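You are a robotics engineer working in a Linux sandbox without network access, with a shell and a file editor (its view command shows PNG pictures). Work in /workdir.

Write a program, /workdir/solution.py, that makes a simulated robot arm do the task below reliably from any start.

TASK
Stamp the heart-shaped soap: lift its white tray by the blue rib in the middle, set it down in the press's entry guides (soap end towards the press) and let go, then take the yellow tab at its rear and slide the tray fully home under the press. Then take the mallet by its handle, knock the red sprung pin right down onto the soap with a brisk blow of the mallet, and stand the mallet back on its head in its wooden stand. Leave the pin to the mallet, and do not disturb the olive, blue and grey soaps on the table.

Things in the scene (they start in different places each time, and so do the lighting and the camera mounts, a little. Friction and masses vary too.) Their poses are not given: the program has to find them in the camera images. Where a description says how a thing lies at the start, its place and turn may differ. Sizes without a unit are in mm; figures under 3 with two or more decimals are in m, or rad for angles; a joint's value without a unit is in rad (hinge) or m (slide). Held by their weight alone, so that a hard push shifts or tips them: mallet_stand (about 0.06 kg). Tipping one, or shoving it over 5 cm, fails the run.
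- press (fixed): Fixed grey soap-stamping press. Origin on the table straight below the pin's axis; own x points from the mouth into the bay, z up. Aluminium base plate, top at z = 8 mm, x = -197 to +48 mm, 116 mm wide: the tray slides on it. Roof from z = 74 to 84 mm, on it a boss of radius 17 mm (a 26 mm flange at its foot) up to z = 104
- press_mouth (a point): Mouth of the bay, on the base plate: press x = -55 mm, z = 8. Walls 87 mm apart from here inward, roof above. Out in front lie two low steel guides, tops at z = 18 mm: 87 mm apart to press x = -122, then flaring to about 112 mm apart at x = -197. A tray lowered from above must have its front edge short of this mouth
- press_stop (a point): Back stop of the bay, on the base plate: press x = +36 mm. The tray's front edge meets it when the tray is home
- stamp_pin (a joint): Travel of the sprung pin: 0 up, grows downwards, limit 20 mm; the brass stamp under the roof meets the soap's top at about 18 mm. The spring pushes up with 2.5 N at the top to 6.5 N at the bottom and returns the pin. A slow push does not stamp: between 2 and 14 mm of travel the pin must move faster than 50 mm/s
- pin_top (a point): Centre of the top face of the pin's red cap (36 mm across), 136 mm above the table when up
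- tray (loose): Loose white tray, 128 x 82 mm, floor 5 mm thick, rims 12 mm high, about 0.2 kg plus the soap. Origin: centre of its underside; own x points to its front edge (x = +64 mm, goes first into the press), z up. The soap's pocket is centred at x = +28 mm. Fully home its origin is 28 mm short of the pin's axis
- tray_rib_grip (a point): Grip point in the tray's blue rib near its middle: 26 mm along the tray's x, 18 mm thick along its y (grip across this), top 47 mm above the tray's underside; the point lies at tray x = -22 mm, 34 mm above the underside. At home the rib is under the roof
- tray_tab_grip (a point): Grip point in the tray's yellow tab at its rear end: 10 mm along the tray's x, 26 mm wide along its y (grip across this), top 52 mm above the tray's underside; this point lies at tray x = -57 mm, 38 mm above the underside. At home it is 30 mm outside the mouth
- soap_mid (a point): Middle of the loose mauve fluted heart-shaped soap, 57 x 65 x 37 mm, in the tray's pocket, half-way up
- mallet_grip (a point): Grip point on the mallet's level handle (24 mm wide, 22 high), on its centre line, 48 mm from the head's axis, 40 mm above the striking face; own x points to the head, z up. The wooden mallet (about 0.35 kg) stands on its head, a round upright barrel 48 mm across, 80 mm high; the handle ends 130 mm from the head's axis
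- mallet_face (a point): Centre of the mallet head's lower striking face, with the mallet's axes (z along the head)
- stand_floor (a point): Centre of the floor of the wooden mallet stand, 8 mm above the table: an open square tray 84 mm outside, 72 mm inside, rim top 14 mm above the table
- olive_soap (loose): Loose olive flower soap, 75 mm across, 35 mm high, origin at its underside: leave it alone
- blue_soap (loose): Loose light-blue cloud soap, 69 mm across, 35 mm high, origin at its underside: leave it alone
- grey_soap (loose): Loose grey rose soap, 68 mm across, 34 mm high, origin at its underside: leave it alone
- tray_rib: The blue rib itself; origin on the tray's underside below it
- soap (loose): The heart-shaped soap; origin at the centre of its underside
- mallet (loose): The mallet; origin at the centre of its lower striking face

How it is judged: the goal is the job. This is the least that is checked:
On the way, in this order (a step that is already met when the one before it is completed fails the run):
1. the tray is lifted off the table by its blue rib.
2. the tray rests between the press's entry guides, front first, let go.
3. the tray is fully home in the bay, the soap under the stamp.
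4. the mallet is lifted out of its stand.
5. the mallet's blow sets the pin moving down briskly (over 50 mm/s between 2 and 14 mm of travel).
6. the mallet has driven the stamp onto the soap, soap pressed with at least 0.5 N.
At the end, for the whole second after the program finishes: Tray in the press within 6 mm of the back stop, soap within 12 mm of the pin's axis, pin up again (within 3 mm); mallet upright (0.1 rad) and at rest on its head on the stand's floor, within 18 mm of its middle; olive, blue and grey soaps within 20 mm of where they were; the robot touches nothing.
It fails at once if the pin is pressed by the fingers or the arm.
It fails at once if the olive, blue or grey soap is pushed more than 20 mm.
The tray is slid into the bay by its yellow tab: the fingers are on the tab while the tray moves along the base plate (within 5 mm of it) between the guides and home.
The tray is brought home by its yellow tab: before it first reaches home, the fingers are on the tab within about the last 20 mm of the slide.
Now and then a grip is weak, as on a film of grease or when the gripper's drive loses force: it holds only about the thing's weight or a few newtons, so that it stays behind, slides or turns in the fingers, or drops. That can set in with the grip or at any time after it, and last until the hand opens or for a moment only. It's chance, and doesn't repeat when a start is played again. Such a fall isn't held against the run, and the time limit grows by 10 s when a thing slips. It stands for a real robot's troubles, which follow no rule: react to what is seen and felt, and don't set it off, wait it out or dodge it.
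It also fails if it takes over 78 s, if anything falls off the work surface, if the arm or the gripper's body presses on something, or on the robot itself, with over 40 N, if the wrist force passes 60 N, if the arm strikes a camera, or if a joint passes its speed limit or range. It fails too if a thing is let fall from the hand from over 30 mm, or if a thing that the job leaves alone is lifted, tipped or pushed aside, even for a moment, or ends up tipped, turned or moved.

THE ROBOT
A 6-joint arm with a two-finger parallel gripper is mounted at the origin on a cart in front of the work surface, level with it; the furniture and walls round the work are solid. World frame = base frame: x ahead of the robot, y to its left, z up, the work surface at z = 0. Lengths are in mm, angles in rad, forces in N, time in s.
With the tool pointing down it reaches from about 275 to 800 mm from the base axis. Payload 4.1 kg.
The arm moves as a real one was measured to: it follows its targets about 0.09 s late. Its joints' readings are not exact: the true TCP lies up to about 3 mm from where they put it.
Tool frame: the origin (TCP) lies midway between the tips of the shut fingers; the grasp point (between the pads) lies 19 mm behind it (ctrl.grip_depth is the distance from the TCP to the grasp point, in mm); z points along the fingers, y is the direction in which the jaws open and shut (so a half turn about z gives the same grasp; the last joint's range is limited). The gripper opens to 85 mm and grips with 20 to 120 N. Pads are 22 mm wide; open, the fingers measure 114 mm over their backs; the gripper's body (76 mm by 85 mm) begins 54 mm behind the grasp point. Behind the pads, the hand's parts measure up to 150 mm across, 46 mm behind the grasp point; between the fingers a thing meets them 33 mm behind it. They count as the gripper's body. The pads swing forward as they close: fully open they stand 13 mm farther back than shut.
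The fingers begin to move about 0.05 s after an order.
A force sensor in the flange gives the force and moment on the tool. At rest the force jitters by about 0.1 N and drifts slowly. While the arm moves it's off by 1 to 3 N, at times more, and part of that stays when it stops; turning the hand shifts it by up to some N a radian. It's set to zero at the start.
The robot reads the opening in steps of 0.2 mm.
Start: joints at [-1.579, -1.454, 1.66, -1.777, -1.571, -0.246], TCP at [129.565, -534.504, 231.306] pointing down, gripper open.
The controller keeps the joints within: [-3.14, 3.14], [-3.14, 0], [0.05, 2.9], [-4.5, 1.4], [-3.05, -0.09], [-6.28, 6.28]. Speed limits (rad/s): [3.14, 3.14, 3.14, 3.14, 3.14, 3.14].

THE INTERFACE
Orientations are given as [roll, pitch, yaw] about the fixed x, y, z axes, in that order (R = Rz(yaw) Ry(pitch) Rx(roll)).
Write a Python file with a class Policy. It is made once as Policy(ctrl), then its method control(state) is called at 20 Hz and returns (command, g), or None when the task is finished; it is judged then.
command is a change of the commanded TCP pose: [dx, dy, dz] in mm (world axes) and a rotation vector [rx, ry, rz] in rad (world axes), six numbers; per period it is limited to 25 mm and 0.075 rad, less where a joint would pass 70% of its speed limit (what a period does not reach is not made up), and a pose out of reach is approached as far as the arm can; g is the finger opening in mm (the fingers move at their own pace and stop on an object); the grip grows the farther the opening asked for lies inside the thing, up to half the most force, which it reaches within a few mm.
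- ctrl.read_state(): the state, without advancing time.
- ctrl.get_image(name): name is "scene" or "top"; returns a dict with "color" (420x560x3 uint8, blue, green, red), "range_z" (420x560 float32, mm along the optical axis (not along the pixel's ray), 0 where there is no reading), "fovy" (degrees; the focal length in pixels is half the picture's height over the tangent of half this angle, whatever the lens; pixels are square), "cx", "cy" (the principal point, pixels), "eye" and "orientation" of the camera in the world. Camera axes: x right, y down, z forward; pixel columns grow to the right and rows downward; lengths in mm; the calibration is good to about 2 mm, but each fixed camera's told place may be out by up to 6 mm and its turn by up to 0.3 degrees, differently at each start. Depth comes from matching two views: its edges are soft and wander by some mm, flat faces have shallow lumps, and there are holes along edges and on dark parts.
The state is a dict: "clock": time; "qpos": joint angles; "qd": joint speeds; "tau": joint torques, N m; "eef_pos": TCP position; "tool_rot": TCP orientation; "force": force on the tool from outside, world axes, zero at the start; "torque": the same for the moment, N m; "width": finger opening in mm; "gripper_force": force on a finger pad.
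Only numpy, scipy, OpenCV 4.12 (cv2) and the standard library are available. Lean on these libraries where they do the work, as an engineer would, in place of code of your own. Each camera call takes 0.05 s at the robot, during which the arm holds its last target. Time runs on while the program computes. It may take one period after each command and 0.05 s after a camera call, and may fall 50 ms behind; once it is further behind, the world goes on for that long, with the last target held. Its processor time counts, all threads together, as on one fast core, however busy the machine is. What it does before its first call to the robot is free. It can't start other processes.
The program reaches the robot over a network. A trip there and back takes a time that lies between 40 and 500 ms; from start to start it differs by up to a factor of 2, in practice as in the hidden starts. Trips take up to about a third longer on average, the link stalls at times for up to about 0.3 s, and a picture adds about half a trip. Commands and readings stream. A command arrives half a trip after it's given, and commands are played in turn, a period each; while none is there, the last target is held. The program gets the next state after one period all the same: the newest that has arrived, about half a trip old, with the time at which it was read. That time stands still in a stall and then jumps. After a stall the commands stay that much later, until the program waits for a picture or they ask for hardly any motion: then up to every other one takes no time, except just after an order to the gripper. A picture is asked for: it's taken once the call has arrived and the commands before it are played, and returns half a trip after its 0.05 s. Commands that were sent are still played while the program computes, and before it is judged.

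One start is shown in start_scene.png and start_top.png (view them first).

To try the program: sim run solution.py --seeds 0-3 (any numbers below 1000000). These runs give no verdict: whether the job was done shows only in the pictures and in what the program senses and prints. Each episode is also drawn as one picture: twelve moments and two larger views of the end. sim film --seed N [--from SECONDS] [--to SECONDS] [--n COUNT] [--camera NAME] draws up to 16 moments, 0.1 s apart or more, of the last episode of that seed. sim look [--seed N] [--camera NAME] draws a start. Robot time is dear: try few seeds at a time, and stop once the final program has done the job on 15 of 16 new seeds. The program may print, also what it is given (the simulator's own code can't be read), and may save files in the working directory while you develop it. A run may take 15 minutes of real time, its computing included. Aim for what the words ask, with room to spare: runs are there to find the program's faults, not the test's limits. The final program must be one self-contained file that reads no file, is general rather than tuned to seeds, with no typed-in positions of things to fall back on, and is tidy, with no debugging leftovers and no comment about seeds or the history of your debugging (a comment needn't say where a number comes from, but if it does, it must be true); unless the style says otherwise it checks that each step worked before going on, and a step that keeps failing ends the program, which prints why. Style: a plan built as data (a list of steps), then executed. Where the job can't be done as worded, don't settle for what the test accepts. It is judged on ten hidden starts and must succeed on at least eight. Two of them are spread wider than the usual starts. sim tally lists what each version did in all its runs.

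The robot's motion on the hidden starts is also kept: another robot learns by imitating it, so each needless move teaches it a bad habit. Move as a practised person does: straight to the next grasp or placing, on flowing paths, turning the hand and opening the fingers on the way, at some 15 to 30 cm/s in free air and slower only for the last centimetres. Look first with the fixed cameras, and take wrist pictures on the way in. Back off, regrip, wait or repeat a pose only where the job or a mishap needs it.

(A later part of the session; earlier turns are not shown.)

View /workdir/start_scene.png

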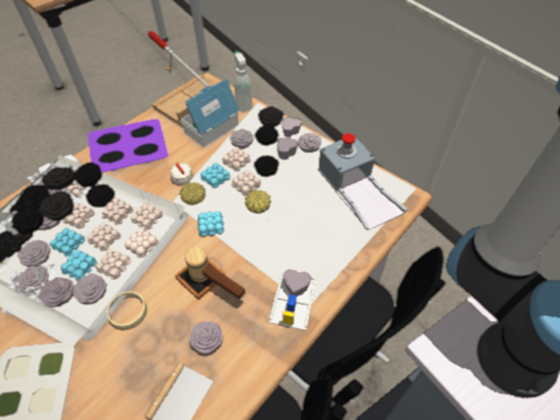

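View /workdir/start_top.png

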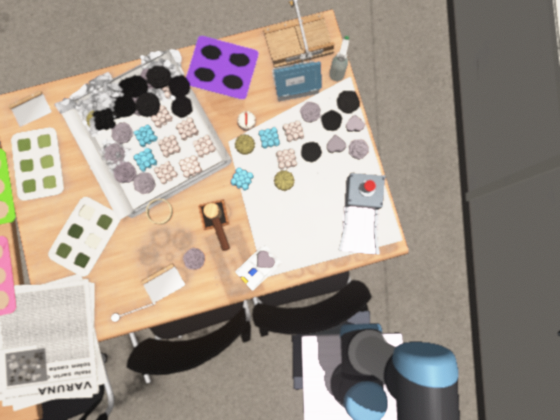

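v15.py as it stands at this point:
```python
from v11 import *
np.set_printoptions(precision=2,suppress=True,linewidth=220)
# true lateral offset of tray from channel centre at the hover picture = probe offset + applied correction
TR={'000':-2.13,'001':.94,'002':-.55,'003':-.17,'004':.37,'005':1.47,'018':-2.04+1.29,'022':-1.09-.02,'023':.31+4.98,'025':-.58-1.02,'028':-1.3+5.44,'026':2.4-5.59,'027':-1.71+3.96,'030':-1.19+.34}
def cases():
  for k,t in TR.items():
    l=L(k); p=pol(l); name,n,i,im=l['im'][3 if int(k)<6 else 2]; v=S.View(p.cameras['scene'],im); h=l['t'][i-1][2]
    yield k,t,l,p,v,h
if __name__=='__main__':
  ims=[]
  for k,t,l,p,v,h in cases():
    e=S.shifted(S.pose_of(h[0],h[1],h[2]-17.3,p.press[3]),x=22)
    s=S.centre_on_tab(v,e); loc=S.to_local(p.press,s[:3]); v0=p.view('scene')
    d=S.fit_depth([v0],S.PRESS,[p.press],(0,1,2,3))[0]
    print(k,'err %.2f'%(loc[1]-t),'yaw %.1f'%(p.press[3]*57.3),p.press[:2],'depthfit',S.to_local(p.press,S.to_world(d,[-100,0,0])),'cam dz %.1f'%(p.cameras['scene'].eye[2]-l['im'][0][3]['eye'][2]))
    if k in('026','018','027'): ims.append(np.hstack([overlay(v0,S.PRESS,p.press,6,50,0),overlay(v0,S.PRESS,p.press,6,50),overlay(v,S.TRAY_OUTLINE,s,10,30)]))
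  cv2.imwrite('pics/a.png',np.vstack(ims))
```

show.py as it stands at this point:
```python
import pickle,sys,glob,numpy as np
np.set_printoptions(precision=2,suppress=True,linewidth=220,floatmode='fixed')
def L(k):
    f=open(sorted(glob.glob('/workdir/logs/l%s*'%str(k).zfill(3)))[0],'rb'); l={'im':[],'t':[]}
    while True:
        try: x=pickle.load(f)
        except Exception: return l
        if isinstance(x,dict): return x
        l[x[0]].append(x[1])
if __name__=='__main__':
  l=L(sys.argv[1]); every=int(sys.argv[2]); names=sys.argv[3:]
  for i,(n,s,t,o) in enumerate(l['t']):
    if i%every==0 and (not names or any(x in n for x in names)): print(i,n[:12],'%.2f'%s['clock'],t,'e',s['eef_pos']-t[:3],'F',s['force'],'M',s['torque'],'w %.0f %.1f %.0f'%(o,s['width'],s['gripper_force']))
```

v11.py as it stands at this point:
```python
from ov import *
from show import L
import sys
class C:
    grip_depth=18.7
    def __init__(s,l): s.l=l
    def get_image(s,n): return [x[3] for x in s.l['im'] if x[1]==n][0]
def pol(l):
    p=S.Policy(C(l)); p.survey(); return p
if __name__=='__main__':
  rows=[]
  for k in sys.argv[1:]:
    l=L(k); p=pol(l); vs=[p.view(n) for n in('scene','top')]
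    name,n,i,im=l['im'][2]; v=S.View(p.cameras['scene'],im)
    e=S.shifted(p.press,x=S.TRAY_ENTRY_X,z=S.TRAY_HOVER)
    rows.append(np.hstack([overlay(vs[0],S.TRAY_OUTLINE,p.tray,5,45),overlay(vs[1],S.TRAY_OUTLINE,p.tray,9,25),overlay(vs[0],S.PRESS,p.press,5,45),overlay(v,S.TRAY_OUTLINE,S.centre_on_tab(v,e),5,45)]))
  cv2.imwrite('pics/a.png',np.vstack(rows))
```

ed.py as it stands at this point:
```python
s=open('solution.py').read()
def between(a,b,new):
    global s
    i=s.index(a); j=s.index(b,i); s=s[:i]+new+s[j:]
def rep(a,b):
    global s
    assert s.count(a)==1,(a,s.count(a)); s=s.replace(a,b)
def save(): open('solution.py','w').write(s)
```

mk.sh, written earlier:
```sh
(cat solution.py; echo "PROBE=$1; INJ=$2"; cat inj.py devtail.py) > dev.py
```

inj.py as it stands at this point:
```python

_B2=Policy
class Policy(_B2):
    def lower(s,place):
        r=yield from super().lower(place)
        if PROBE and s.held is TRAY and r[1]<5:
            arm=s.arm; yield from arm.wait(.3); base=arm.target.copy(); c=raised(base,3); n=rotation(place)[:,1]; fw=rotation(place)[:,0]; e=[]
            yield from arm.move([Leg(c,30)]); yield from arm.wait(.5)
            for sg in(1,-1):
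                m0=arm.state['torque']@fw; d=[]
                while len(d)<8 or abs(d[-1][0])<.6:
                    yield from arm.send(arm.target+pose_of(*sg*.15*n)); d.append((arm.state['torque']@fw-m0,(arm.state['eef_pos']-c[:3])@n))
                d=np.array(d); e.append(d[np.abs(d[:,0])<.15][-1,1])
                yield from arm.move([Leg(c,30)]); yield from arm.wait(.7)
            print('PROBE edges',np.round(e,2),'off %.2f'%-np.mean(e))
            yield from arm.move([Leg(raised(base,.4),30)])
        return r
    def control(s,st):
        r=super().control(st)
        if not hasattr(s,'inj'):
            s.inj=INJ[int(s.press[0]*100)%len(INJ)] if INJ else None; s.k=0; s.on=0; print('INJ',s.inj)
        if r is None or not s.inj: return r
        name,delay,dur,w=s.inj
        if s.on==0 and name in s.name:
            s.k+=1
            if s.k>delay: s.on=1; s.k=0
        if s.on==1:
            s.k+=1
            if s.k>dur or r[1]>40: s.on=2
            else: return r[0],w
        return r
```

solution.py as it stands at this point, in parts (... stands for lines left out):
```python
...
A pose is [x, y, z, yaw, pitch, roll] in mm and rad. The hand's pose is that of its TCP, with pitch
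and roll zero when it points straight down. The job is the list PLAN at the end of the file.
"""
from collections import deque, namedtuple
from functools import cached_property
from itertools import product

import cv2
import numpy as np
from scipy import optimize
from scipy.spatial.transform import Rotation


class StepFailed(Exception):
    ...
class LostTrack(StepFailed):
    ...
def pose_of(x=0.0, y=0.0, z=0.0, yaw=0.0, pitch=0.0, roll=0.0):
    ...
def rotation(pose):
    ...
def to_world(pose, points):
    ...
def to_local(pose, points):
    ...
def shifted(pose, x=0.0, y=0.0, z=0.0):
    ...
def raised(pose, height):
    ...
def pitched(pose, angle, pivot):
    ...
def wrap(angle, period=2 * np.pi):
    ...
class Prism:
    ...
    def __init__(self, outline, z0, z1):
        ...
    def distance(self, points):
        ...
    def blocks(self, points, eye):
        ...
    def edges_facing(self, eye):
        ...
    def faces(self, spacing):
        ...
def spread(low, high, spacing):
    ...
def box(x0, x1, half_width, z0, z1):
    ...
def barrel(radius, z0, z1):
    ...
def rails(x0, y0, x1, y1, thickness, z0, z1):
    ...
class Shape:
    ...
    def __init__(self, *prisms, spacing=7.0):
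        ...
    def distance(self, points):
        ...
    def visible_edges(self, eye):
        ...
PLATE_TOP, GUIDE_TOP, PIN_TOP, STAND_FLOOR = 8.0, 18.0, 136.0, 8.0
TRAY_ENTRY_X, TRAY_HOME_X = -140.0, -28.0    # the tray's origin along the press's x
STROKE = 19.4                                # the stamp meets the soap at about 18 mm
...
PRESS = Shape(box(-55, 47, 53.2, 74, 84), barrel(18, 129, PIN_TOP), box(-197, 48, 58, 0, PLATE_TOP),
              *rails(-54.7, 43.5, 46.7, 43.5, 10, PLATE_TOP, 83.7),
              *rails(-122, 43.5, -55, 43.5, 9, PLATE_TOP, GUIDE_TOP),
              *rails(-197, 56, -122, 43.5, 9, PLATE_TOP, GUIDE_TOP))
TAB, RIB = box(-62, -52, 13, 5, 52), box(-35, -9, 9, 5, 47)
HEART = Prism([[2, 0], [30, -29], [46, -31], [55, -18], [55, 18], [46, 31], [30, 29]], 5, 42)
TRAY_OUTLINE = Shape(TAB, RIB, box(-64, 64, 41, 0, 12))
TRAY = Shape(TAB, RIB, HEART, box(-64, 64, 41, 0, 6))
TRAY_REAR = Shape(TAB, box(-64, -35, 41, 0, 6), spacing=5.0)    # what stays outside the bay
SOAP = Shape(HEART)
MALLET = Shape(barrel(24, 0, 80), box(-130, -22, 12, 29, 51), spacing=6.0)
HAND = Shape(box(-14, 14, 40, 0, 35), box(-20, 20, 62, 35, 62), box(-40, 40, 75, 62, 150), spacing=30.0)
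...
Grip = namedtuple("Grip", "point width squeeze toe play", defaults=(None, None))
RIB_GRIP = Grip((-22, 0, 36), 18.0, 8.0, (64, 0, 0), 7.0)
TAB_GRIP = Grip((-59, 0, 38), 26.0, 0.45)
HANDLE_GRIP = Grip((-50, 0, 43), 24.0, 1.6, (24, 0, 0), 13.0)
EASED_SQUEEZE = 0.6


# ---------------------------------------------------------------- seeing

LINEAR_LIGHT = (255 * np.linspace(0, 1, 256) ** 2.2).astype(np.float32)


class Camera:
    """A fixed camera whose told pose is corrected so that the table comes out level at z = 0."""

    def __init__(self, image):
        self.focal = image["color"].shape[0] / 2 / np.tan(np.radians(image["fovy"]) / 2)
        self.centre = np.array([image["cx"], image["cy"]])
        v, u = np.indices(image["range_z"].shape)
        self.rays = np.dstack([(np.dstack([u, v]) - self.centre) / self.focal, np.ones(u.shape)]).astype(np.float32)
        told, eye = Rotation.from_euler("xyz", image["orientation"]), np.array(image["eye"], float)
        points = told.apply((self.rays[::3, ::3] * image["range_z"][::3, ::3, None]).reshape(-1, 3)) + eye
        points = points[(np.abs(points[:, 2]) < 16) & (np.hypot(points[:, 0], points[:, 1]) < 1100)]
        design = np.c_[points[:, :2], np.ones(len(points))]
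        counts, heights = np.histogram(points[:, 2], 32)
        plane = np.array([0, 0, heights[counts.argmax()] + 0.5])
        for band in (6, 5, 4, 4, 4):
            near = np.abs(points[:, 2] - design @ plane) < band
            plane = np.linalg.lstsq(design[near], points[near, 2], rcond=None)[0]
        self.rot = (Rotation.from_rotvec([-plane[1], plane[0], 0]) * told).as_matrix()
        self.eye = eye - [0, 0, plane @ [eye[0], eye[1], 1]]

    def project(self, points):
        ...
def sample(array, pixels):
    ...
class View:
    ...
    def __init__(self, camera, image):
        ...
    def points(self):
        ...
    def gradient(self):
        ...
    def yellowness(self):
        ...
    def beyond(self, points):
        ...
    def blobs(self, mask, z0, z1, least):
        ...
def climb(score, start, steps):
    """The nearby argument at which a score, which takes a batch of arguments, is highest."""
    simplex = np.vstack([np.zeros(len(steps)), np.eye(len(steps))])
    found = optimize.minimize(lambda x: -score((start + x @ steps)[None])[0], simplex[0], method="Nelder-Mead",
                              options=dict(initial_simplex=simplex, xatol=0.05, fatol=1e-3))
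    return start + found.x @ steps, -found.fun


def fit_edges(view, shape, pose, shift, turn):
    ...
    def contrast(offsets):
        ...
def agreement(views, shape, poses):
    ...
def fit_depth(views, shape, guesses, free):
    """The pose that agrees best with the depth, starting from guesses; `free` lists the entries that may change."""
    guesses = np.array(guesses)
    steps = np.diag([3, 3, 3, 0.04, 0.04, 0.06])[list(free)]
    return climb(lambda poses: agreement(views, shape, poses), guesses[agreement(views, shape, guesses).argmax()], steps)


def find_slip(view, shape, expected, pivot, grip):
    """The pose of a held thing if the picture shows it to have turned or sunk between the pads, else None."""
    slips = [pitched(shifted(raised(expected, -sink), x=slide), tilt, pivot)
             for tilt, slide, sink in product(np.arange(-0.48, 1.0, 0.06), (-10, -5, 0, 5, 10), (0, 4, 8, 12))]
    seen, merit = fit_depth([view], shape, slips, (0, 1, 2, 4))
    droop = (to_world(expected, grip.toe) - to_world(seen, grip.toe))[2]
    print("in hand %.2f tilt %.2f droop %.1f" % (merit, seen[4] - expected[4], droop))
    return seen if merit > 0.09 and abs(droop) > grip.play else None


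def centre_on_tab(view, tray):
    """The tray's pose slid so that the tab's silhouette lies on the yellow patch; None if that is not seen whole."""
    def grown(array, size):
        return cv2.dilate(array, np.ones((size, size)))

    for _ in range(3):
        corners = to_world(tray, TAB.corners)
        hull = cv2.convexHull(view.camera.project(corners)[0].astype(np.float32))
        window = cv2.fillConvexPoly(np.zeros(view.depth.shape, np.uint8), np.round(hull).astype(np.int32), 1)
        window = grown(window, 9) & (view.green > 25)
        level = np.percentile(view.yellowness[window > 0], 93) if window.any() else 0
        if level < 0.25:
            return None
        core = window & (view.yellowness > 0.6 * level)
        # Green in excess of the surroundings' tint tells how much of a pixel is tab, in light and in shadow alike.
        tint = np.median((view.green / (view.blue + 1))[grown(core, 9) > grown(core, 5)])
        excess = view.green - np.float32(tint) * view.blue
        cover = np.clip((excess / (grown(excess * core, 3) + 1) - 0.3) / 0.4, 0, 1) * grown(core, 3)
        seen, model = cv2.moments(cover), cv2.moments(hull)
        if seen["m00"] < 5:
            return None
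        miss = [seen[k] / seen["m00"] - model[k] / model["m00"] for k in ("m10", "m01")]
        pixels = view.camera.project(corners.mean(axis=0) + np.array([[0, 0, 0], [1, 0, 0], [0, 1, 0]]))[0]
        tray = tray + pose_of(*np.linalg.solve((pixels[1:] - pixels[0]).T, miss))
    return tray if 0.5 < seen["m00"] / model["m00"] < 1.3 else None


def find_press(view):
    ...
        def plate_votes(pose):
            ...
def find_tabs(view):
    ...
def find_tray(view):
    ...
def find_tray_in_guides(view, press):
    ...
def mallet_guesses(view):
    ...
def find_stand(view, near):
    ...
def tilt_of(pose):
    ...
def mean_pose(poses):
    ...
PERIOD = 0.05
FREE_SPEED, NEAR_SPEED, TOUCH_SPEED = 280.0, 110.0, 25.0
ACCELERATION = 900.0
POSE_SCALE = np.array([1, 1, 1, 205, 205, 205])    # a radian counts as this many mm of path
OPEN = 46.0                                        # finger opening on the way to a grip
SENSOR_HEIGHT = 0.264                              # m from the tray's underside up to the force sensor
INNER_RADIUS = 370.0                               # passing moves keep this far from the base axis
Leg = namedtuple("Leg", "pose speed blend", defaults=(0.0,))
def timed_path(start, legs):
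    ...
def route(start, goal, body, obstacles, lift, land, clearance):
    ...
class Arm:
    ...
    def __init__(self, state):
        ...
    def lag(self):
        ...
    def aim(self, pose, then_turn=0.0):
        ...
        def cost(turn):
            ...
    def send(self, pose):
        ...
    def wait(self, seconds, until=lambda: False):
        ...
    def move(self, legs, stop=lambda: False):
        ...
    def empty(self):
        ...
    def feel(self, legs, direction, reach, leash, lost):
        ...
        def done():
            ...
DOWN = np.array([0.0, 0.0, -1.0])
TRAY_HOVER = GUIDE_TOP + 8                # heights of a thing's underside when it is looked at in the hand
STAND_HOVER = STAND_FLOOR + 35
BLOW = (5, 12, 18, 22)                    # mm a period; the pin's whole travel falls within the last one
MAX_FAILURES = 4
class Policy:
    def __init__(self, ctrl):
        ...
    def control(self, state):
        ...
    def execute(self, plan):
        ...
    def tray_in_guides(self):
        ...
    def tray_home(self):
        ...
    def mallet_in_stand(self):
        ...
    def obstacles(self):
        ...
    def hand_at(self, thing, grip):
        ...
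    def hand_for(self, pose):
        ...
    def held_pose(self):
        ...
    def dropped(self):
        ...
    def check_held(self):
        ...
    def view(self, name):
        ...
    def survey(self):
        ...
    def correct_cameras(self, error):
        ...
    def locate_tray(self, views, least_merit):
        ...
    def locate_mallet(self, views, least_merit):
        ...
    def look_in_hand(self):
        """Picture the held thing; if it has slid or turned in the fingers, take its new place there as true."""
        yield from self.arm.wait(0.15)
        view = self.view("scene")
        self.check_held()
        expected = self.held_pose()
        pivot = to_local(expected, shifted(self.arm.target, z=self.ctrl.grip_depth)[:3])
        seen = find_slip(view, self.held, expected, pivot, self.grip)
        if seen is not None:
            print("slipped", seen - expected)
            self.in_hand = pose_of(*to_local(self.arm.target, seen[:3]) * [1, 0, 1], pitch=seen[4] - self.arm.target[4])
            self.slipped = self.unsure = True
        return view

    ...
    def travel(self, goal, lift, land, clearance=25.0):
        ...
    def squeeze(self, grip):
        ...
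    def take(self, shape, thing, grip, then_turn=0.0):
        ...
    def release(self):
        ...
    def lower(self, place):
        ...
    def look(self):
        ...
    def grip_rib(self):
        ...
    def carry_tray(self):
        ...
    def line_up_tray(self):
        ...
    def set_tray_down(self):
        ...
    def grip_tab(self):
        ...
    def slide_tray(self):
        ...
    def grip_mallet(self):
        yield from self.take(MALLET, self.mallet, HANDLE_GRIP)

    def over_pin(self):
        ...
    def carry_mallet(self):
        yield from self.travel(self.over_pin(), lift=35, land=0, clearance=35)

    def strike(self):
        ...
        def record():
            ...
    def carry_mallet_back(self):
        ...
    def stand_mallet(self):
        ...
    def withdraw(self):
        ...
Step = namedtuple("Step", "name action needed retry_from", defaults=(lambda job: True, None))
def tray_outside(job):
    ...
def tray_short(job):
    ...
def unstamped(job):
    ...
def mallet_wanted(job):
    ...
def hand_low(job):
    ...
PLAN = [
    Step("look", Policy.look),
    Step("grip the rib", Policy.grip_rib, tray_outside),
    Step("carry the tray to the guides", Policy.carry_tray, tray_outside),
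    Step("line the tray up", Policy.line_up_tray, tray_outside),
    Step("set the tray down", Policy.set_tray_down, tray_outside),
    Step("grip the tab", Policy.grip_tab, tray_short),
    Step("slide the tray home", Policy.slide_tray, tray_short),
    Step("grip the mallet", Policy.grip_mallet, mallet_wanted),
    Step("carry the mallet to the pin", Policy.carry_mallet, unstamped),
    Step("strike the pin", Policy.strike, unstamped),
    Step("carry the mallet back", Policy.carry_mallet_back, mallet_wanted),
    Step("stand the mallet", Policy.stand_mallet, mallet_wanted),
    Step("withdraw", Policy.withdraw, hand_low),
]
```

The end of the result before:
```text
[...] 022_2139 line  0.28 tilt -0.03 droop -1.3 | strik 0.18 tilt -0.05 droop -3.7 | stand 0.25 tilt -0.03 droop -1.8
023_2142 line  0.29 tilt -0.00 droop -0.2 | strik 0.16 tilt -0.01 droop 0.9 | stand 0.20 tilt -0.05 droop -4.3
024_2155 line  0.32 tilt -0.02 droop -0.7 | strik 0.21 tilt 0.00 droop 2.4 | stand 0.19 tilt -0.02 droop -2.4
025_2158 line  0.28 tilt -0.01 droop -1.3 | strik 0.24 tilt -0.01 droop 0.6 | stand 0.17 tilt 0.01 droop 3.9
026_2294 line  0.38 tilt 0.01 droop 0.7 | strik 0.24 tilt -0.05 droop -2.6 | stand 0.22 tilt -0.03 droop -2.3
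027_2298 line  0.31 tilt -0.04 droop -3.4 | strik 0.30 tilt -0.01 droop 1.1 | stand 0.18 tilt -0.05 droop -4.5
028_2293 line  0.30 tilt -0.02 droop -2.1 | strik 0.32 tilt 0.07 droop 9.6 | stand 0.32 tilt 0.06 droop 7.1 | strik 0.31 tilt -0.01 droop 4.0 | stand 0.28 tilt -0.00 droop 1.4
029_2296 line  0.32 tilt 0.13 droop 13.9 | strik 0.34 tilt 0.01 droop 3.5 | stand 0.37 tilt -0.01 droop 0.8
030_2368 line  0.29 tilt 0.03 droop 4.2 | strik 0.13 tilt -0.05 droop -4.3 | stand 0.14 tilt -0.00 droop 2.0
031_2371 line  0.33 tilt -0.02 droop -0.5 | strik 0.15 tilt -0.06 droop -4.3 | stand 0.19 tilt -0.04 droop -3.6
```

```bash
cd /workdir; sed -i 's|0, 1) \* grown(core, 3)|0, 1) * grown(core, 5)|' solution.py; python3 v15.py | cut -c1-14 | tr '\n' ' '; sed -i 's|grown(excess \* core, 3)|grown(excess * core, 5)|' solution.py;echo; python3 v15.py | cut -c1-14 | tr '\n' ' '
```

```text
000 err 0.01 y 001 err 0.06 y 002 err -0.53  003 err -0.22  004 err 0.81 y 005 err -1.59  018 err 0.71 y 022 err 0.67 y 023 err -1.11  025 err 0.36 y 028 err 0.91 y 026 err -1.58  027 err 1.40 y 030 err 0.19 y 
000 err 0.62 y 001 err -0.36  002 err -0.63  003 err -0.08  004 err 0.25 y 005 err -0.66  018 err 1.13 y 022 err 0.46 y 023 err -1.08  025 err 1.21 y 028 err 0.86 y 
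Traceback (most recent call last):
  File "/workdir/v15.py", line 13, in <module>
    s=S.centre_on_tab(v,e); loc=S.to_local(p.press,s[:3]); v0=p.view('scene')
                                                   ~^^^^
TypeError: 'NoneType' object is not subscriptable
```

```bash
cd /workdir; sed -i 's|grown(excess \* core, 5)|grown(excess * core, 3)|' solution.py; sed -i 's|^import cv2$|import cv2|; ' solution.py; sed -i '1a np.set_printoptions(precision=2,suppress=True,linewidth=200)' inj.py
t(){ sh mk.sh False "[$2]"; sim run dev.py --seeds $1 | grep -v -e ' run$'; }
t 22 "('mallet to the pin',14,999,23.97)"; t 23 "('mallet to the pin',16,999,25)"; t 24 "('tray to the guides',18,999,18.0)"; t 25 "('tray to the guides',22,999,19)"
```

```text
seed 22: ran (23.65 s, 0.7 s of it while the program computed)
  peaks (forces smoothed over 0.04 s; joint_speed as a share of its limit): {'wrist_N': 23.44, 'joint_speed': 0.33}
  printed:
    LOG /workdir/logs/l032_2567.pkl
    INJ ('mallet to the pin', 14, 999, 23.97)
    in hand 0.35 tilt -0.00 droop -0.8
    hover -14.690141098953088 3.1064469122301968
    early -0.11094480547807706
    stop -0.8004358457860355
    in hand 0.18 tilt 0.04 droop 5.6
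    blow [ 1.3 17.2 17.2 15.5 11.4  4. ]
    in hand 0.20 tilt -0.01 droop -0.6
    early 0.07070268432093485
    final [-1.46 -4.13 -0.73  0.    0.    0.  ] 0.4
    The soap is stamped and the mallet is back in its stand.
seed 22 drawn, picture: /workdir/pics/film_47_22.png
seed 23: ran (26.13 s, 1.01 s of it while the program computed)
  peaks (forces smoothed over 0.04 s; joint_speed as a share of its limit): {'wrist_N': 29.04, 'joint_speed': 0.35}
  printed:
    LOG /workdir/logs/l033_2590.pkl
    INJ ('mallet to the pin', 16, 999, 25)
    'carry the tray to the guides' failed: it slipped out of the fingers.
    tray [417.9  405.33  -1.54  -1.14  -0.    -0.01] [0.57 0.01] [array([0.64]), array([0.])]
    in hand 0.29 tilt -0.01 droop -0.7
    hover -5.636903953046229 -2.5519043087248097
    early -0.07174072004024268
    stop -1.9443435521962973
    in hand -0.11 tilt -0.46 droop -36.2
    blow [-1.9 -1.9 -0.2 -0.2 -0.4 -1.4]
    'strike the pin' failed: the stamp was not felt to meet the soap.
    in hand -0.09 tilt -0.48 droop -38.0
    blow [-2.  -2.  -0.4 -0.7 -0.9 -1.3]
    'strike the pin' failed: the stamp was not felt to meet the soap.
    in hand -0.10 tilt -0.41 droop -34.3
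    blow [-1.3 -1.3 -0.2 -0.2 -0.9 -1. ]
    'strike the pin' failed: the stamp was not felt to meet the soap.
    in hand -0.10 tilt -0.44 droop -37.5
    blow [-1.  -1.  -0.6 -0.3 -1.  -1.2]
    Giving up: 'strike the pin' keeps failing: the stamp was not felt to meet the soap.
seed 23 drawn, picture: /workdir/pics/film_48_23.png
seed 24: ran (31.45 s, 1.17 s of it while the program computed)
  peaks (forces smoothed over 0.04 s; joint_speed as a share of its limit): {'wrist_N': 25.36, 'joint_speed': 0.31}
  printed:
    LOG /workdir/logs/l034_2623.pkl
    INJ ('tray to the guides', 18, 999, 18.0)
    in hand -0.12 tilt -0.50 droop -31.1
    'set the tray down' failed: it was not felt to touch down.
    tray [441.69  83.99  -0.33   0.44  -0.02   0.  ] [0.39 0.39] [array([0.15]), array([-0.01])]
    tray [441.41  83.65  -0.85   0.44  -0.02   0.01] [0.39 0.4 ] [array([0.23]), array([0.04])]
    in hand 0.23 tilt -0.01 droop 0.9
    hover -3.4001286638246544 8.660582445923689
    early 8.735129588558756
    roll -0.47415714389462416
    in hand 0.26 tilt -0.03 droop -2.5
    'set the tray down' failed: it came down on a guide.
    early 1.138137344151211
    stop -1.220399029760484
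    in hand 0.31 tilt -0.02 droop -0.3
    blow [ 2.  20.9 20.9 18.3 14.3  6.5]
    in hand 0.25 tilt 0.00 droop 0.8
    early -0.17441221003284113
    final [ 0.   -1.84 -1.56  0.    0.    0.  ] 0.44
    The soap is stamped and the mallet is back in its stand.
seed 24 drawn, picture: /workdir/pics/film_49_24.png
seed 25: ran (30.58 s, 1.0 s of it while the program computed)
  peaks (forces smoothed over 0.04 s; joint_speed as a share of its limit): {'wrist_N': 23.84, 'joint_speed': 0.32}
  printed:
    LOG /workdir/logs/l035_2647.pkl
    INJ ('tray to the guides', 22, 999, 19)
    in hand 0.17 tilt -0.02 droop 24.9
    slipped [  1.31 -39.66 -26.16   0.    -0.02   0.  ]
    'set the tray down' failed: it was not felt to touch down.
    tray [460.26 245.97  -0.6   -0.54  -0.    -0.01] [0.58 0.5 ] [array([0.64]), array([0.63])]
    in hand 0.33 tilt 0.00 droop 1.1
    hover -5.153644903409739 -3.332020439021826
    early 0.06018349837770032
    stop -1.471743292265991
    in hand 0.14 tilt -0.00 droop 3.3
    blow [ 0.7 18.5 18.5 15.9 13.   5.7]
    in hand 0.19 tilt -0.00 droop 0.9
    early -0.04786262150280152
    final [-1.08 -1.75 -1.66  0.    0.    0.  ] 0.32
    The soap is stamped and the mallet is back in its stand.
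seed 25 drawn, picture: /workdir/pics/film_50_25.png
```

View /workdir/pics/film_48_23.png

View /workdir/pics/film_49_24.png

```bash
cd /workdir; python3 show.py 032 6 "mallet to the pin" | cut -c1-180; cat > v18.py <<'E'
from v11 import *
import glob
np.set_printoptions(precision=1,suppress=True,linewidth=220)
E=[]
for f in sorted(glob.glob('logs/l0[1-3]*')):
    k=f[6:-4]
    if int(k[:3]) in(10,11,13,21,29,31,33,34,35) : continue
    l=L(k); p=pol(l); name,n,i,im=l['im'][2]
    v=S.View(p.cameras['scene'],im); h=l['t'][i-1][2]; e=S.shifted(S.raised(h,18.7),22,0,-36); s=S.centre_on_tab(v,e)
    a,c,_=S.to_local(e,s[:3]); turn=p.tray[3]-p.press[3]; g=1-np.cos(turn); gap=p.cameras['scene'].eye[:2]-l['im'][0][3]['eye'][:2]
    print(k,'turn %4.0f along %5.1f across %5.1f'%(np.degrees(S.wrap(turn)),a,c),'ex %.1f'%((a+c*np.sin(turn))/g) if g>.6 else '', gap)
E
python3 v18.py
```

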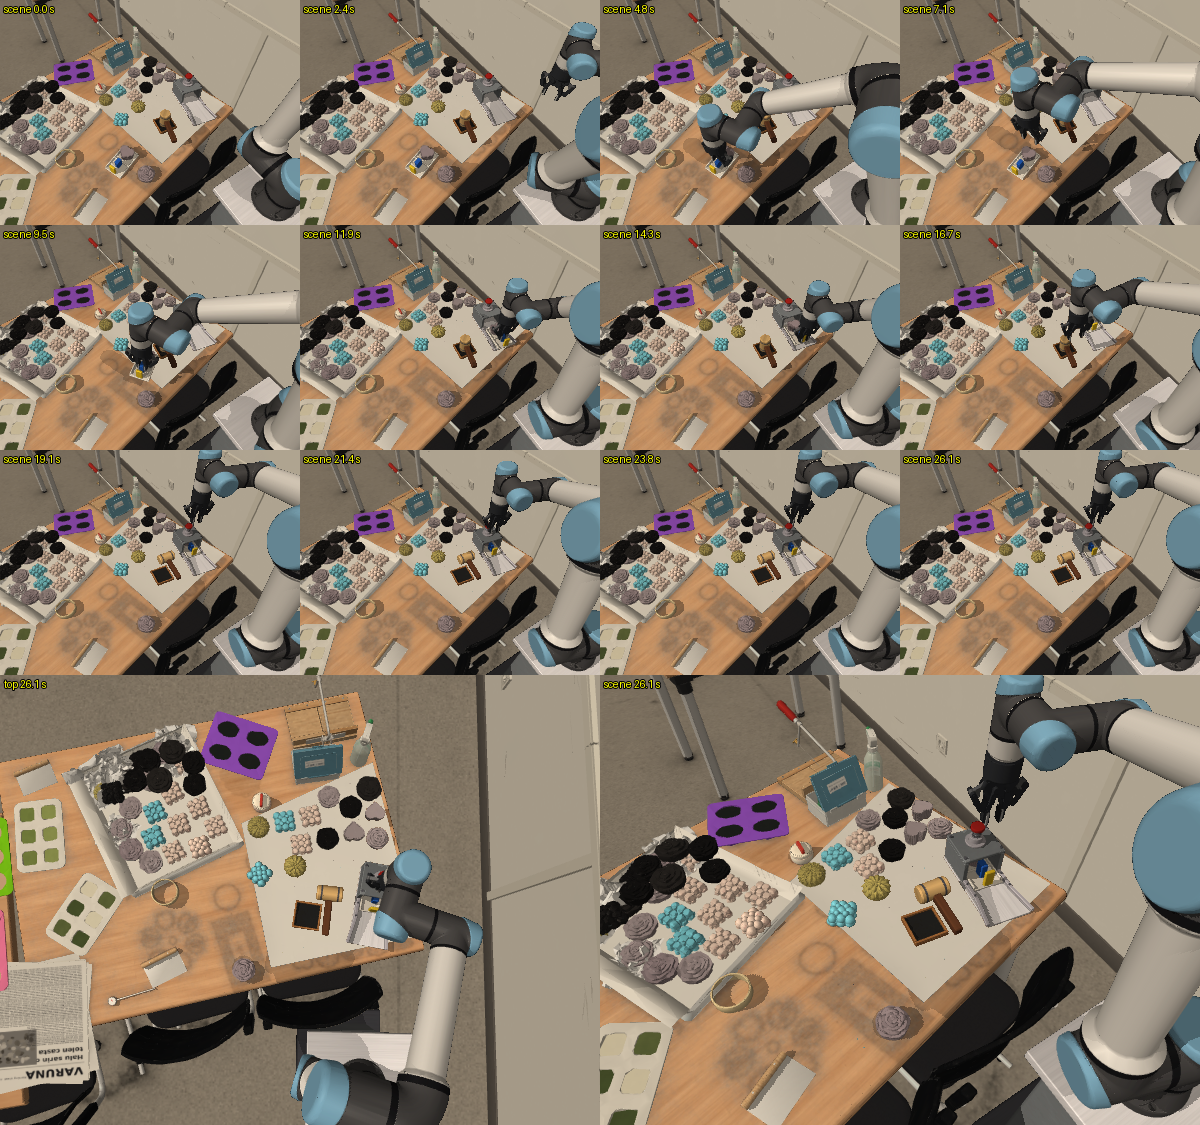

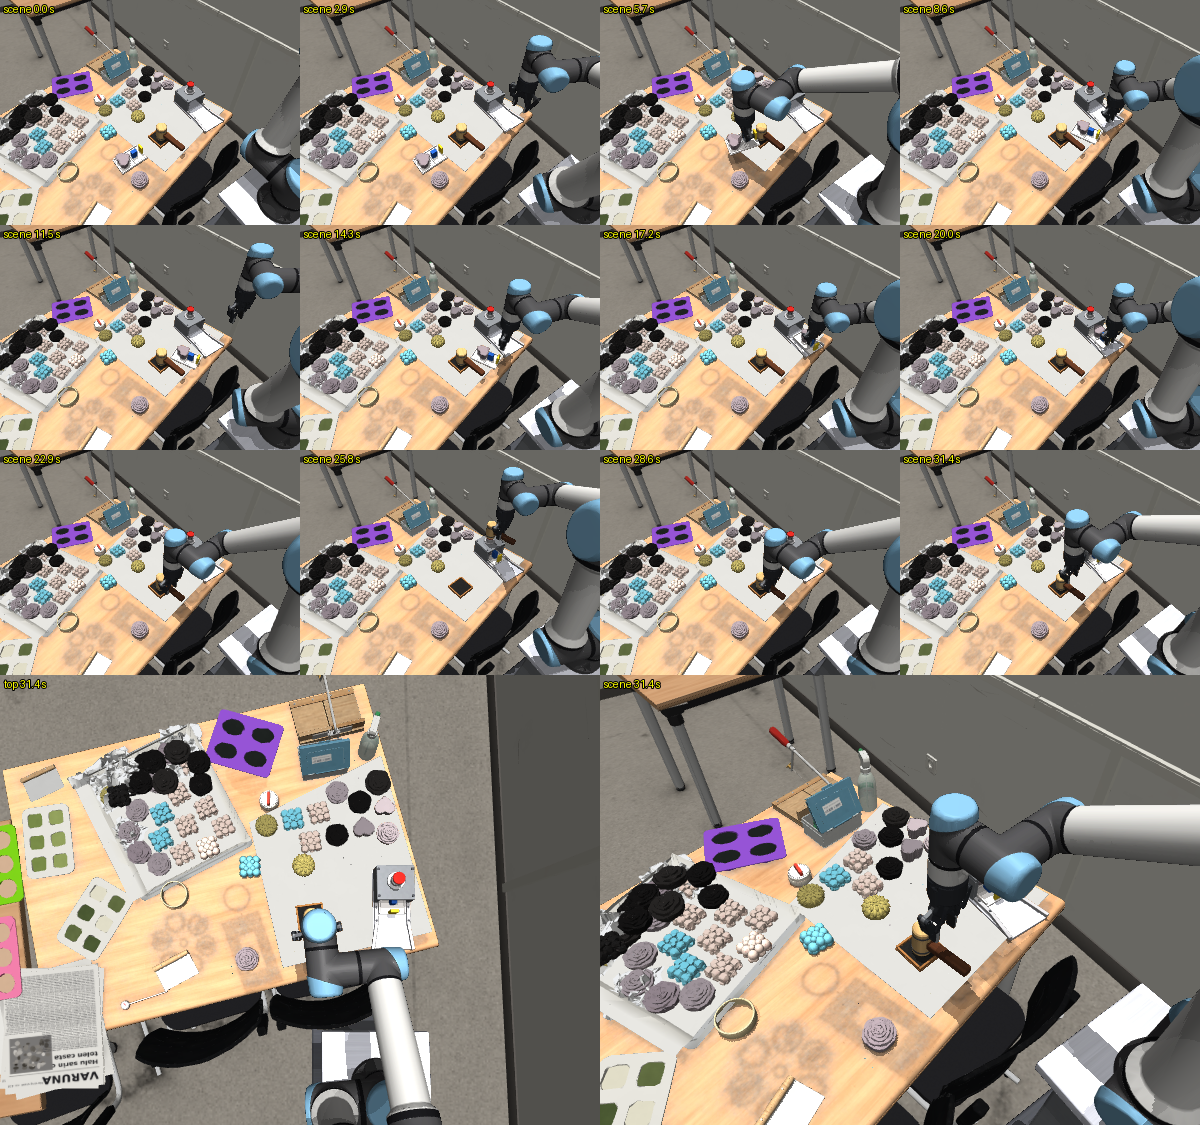

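```text
276 carry the ma 14.66 [486.17 394.48  42.40  -0.53   0.00   0.00] e [ 0.01  0.31 -9.80] F [ 2.46  2.00 -0.83] M [ 0.10 -0.37 -0.02] w 22 23.5 51
282 carry the ma 14.96 [491.75 350.28  90.05  -0.53   0.00   0.00] e [ -4.90  35.68 -24.87] F [ 0.56  3.93 -3.11] M [ 0.45  0.15 -0.03] w 22 23.5 51
288 carry the ma 15.26 [501.63 271.86 118.19  -0.53   0.00   0.00] e [ -5.74  44.45 -16.29] F [ 1.69  2.59 -3.86] M [ 0.13  0.09 -0.07] w 22 23.5 51
294 carry the ma 15.55 [511.51 193.44 146.32  -0.53   0.00   0.00] e [ -5.99  46.66 -17.08] F [ 0.06  2.63 -3.23] M [ 0.14  0.11 -0.06] w 22 24.1 28
300 carry the ma 15.86 [521.39 115.01 174.46  -0.53   0.00   0.00] e [ -5.71  44.52 -16.32] F [ 0.47  3.14 -3.35] M [ 0.15  0.11 -0.09] w 22 24.1 28
306 carry the ma 16.16 [531.30  36.39 195.52  -0.53   0.00   0.00] e [-5.64 44.55 -9.94] F [-0.13  2.29 -3.36] M [ 0.15  0.10 -0.08] w 22 24.1 28
012_1846 turn  155 along -10.6 across   0.3 ex -5.5 [ 0.1 -0.9]
014_1842 turn   52 along  -0.8 across   0.6  [4.4 0.8]
015_1844 turn   84 along   0.4 across   1.2 ex 1.7 [ 0.6 -1.9]
016_1882 turn   -4 along   1.1 across   2.1  [ 2.4 -1.0]
017_1890 turn -154 along -12.4 across   0.4 ex -6.6 [ 1.4 -1.3]
018_2097 turn  165 along  -5.5 across  -0.0 ex -2.8 [-0.3 -1.2]
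019_2095 turn  133 along -12.5 across   4.7 ex -5.4 [-0.3  0.9]
019_2098 turn -144 along  -7.6 across  -4.8 ex -2.7 [2.7 2.9]
022_2139 turn -123 along  -5.9 across  -0.4 ex -3.6 [2.2 2.6]
023_2142 turn -127 along  -6.5 across   4.1 ex -6.1 [0.1 1.9]
024_2155 turn  122 along  -4.4 across  -0.8 ex -3.3 [3.3 1.6]
025_2158 turn  175 along  -3.4 across  -1.2 ex -1.8 [1.7 1.6]
026_2294 turn -144 along  -7.9 across  -4.8 ex -2.8 [2.7 2.9]
027_2298 turn   60 along  -1.1 across   3.7  [-3.7 -1.0]
028_2293 turn  133 along -12.6 across   5.0 ex -5.3 [-0.3  0.9]
030_2368 turn  155 along -11.0 across  -0.7 ex -5.9 [ 0.1 -0.9]
032_2567 turn  154 along -14.7 across   3.1 ex -7.0 [ 0.7 -1.8]
```

```bash
cd /workdir; python3 - <<'E'
from ed import *
between("def find_slip(","def centre_on_tab",'''def find_in_hand(view, shape, expected, pivot):
    """The pose of a thing that may have turned or slid between the pads, and how well the picture bears it out."""
    slips = [pitched(shifted(raised(expected, -sink), x=slide), tilt, pivot)
             for tilt, slide, sink in product(np.arange(-0.48, 1.0, 0.08), (-7, 0, 7), (0, 6, 12))]
    return fit_depth([view], shape, slips, (0, 1, 2, 4))


''')
between("        seen = find_slip(","            self.in_hand = pose_of(*to_local(self.arm.target, seen",'''        seen, merit = find_in_hand(view, self.held, expected, pivot)
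        droop = (to_world(expected, self.grip.toe) - to_world(seen, self.grip.toe))[2]
        print("in hand %.2f tilt %.2f droop %.1f" % (merit, seen[4] - expected[4], droop))
        if merit < 0.09 or np.linalg.norm(to_world(seen, pivot) - to_world(expected, pivot)) > 28:
            if self.arm.state["gripper_force"] < 1:
                raise LostTrack("it is no longer in the hand")
        elif abs(droop) > self.grip.play:
''')
rep("xatol=0.05, fatol=1e-3","xatol=0.08, fatol=2e-3")
rep("        self.eye = eye - [0, 0, plane @ [eye[0], eye[1], 1]]","        self.eye = eye - [0, 0, plane @ [eye[0], eye[1], 1]] - CAMERA_BIAS")
rep("LINEAR_LIGHT = (","CAMERA_BIAS = np.array([-3.0, 0.0, 0.0])    # how the cameras place things on average, measured against the arm\nLINEAR_LIGHT = (")
rep("        yield from self.take(MALLET, self.mallet, HANDLE_GRIP)\n","        yield from self.take(MALLET, self.mallet, HANDLE_GRIP)\n        self.stroke = STROKE\n")
rep("self.over_pin(), lift=35","self.over_pin(), lift=85")
save()
s=open('inj.py').read()
s=s.replace("name,delay,dur,w=s.inj","name,delay,dur,ws=s.inj").replace("else: return r[0],w","elif s.k>6 and st['gripper_force']==0: s.on=2\n            else: return r[0],ws[min(s.k,len(ws))-1]")
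open('inj.py','w').write(s)
E
t(){ sh mk.sh False "[$2]"; sim run dev.py --seeds $1 | grep -v -e ' run$'; }
t 26 "('mallet to the pin',14,999,[24.5,24.5,23.95])"; t 27 "('mallet back',8,3,[24.5])"; t 28 "('tray to the guides',14,3,[18.2,18.0,17.95])"; t 29 "('slide',8,999,[27])"
```

```text
seed 26: stopped at 8.68 s: the force at the wrist passed 60 N (8.68 s, 0.33 s of it while the program computed)
  peaks (forces smoothed over 0.04 s; joint_speed as a share of its limit): {'wrist_N': 63.13, 'joint_speed': 0.24}
  printed:
    LOG /workdir/logs/l036_2724.pkl
    INJ ('mallet to the pin', 14, 999, [24.5, 24.5, 23.95])
    in hand 0.41 tilt -0.07 droop 5.4
    hover -6.908033258118313 11.583121521983225
    early 13.250490548251982
    roll -0.8499859308408162
seed 26 drawn, picture: /workdir/pics/film_51_26.png
seed 27: ran (23.49 s, 0.54 s of it while the program computed)
  peaks (forces smoothed over 0.04 s; joint_speed as a share of its limit): {'wrist_N': 23.8, 'joint_speed': 0.31}
  printed:
    LOG /workdir/logs/l037_2753.pkl
    INJ ('mallet back', 8, 3, [24.5])
    in hand 0.28 tilt 0.01 droop 0.7
    hover 0.44208059144645123 3.0642871814005486
    early 0.04327542266748807
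    stop -1.1637903645658714
    in hand 0.33 tilt -0.02 droop 0.8
    blow [14.9 14.9 18.9 16.7  9.4  4.9]
    'carry the mallet back' failed: it slipped out of the fingers.
    mallet [635.13  42.47   5.16  -0.98   0.03   0.11] [-0.01  0.2 ] [614.5  358.92   8.     0.     0.     0.  ] [611.97 362.43   8.     0.43   0.     0.  ]
    mallet [617.98 257.45  22.38   0.7   -0.1    1.58] [0.59 0.55] [614.54 358.79   8.     0.     0.     0.  ] [611.97 362.43   8.     0.43   0.     0.  ]
    'look' failed: the mallet lies on its side.
    mallet [617.9  256.71  22.17   0.7   -0.1    1.58] [0.63 0.48] [614.52 358.87   8.     0.     0.     0.  ] [611.97 362.43   8.     0.43   0.     0.  ]
    'look' failed: the mallet lies on its side.
    mallet [617.52 257.89  21.59   0.72  -0.1    1.57] [0.59 0.53] [614.48 358.97   8.     0.     0.     0.  ] [611.97 362.43   8.     0.43   0.     0.  ]
    'look' failed: the mallet lies on its side.
    mallet [617.65 257.72  23.4    0.71  -0.11   1.57] [0.58 0.45] [614.48 358.97   8.     0.     0.     0.  ] [611.97 362.43   8.     0.43   0.     0.  ]
    Giving up: 'look' keeps failing: the mallet lies on its side.
seed 27 drawn, picture: /workdir/pics/film_52_27.png
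seed 28: ran (24.92 s, 0.36 s of it while the program computed)
  peaks (forces smoothed over 0.04 s; joint_speed as a share of its limit): {'wrist_N': 25.13, 'joint_speed': 0.46}
  printed:
    LOG /workdir/logs/l038_2776.pkl
    INJ ('tray to the guides', 14, 3, [18.2, 18.0, 17.95])
    in hand 0.29 tilt 0.15 droop 17.0
    early 1.17528032525615
    stop 1.3497284650036556
    in hand 0.16 tilt -0.07 droop -6.5
    blow [ 1.7 26.2 26.2 20.3 17.8  7.5  4.5]
    in hand 0.19 tilt 0.02 droop 3.8
    early -0.14344679065279564
    final [-0.83  0.48 -3.    0.    0.    0.  ] 0.29
    The soap is stamped and the mallet is back in its stand.
seed 28 drawn, picture: /workdir/pics/film_53_28.png
seed 29: ran (24.97 s, 0.44 s of it while the program computed)
  peaks (forces smoothed over 0.04 s; joint_speed as a share of its limit): {'wrist_N': 27.06, 'joint_speed': 0.3}
  printed:
    LOG /workdir/logs/l039_2803.pkl
    INJ ('slide', 8, 999, [27])
    in hand 0.32 tilt -0.01 droop -0.7
    hover 8.631243839565936 -3.313798543324506
    early -0.4572961469594965
    'slide the tray home' failed: the back stop was not felt.
    stop -0.8981581606382573
    in hand 0.13 tilt -0.01 droop -0.6
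    blow [26.8 26.8 19.8 17.4  6.1  3.7]
    in hand 0.18 tilt -0.03 droop -2.7
    early -0.044905545054191975
    final [ 0.07 -0.18 -1.99  0.    0.    0.  ] 0.35
    The soap is stamped and the mallet is back in its stand.
seed 29 drawn, picture: /workdir/pics/film_54_29.png
```

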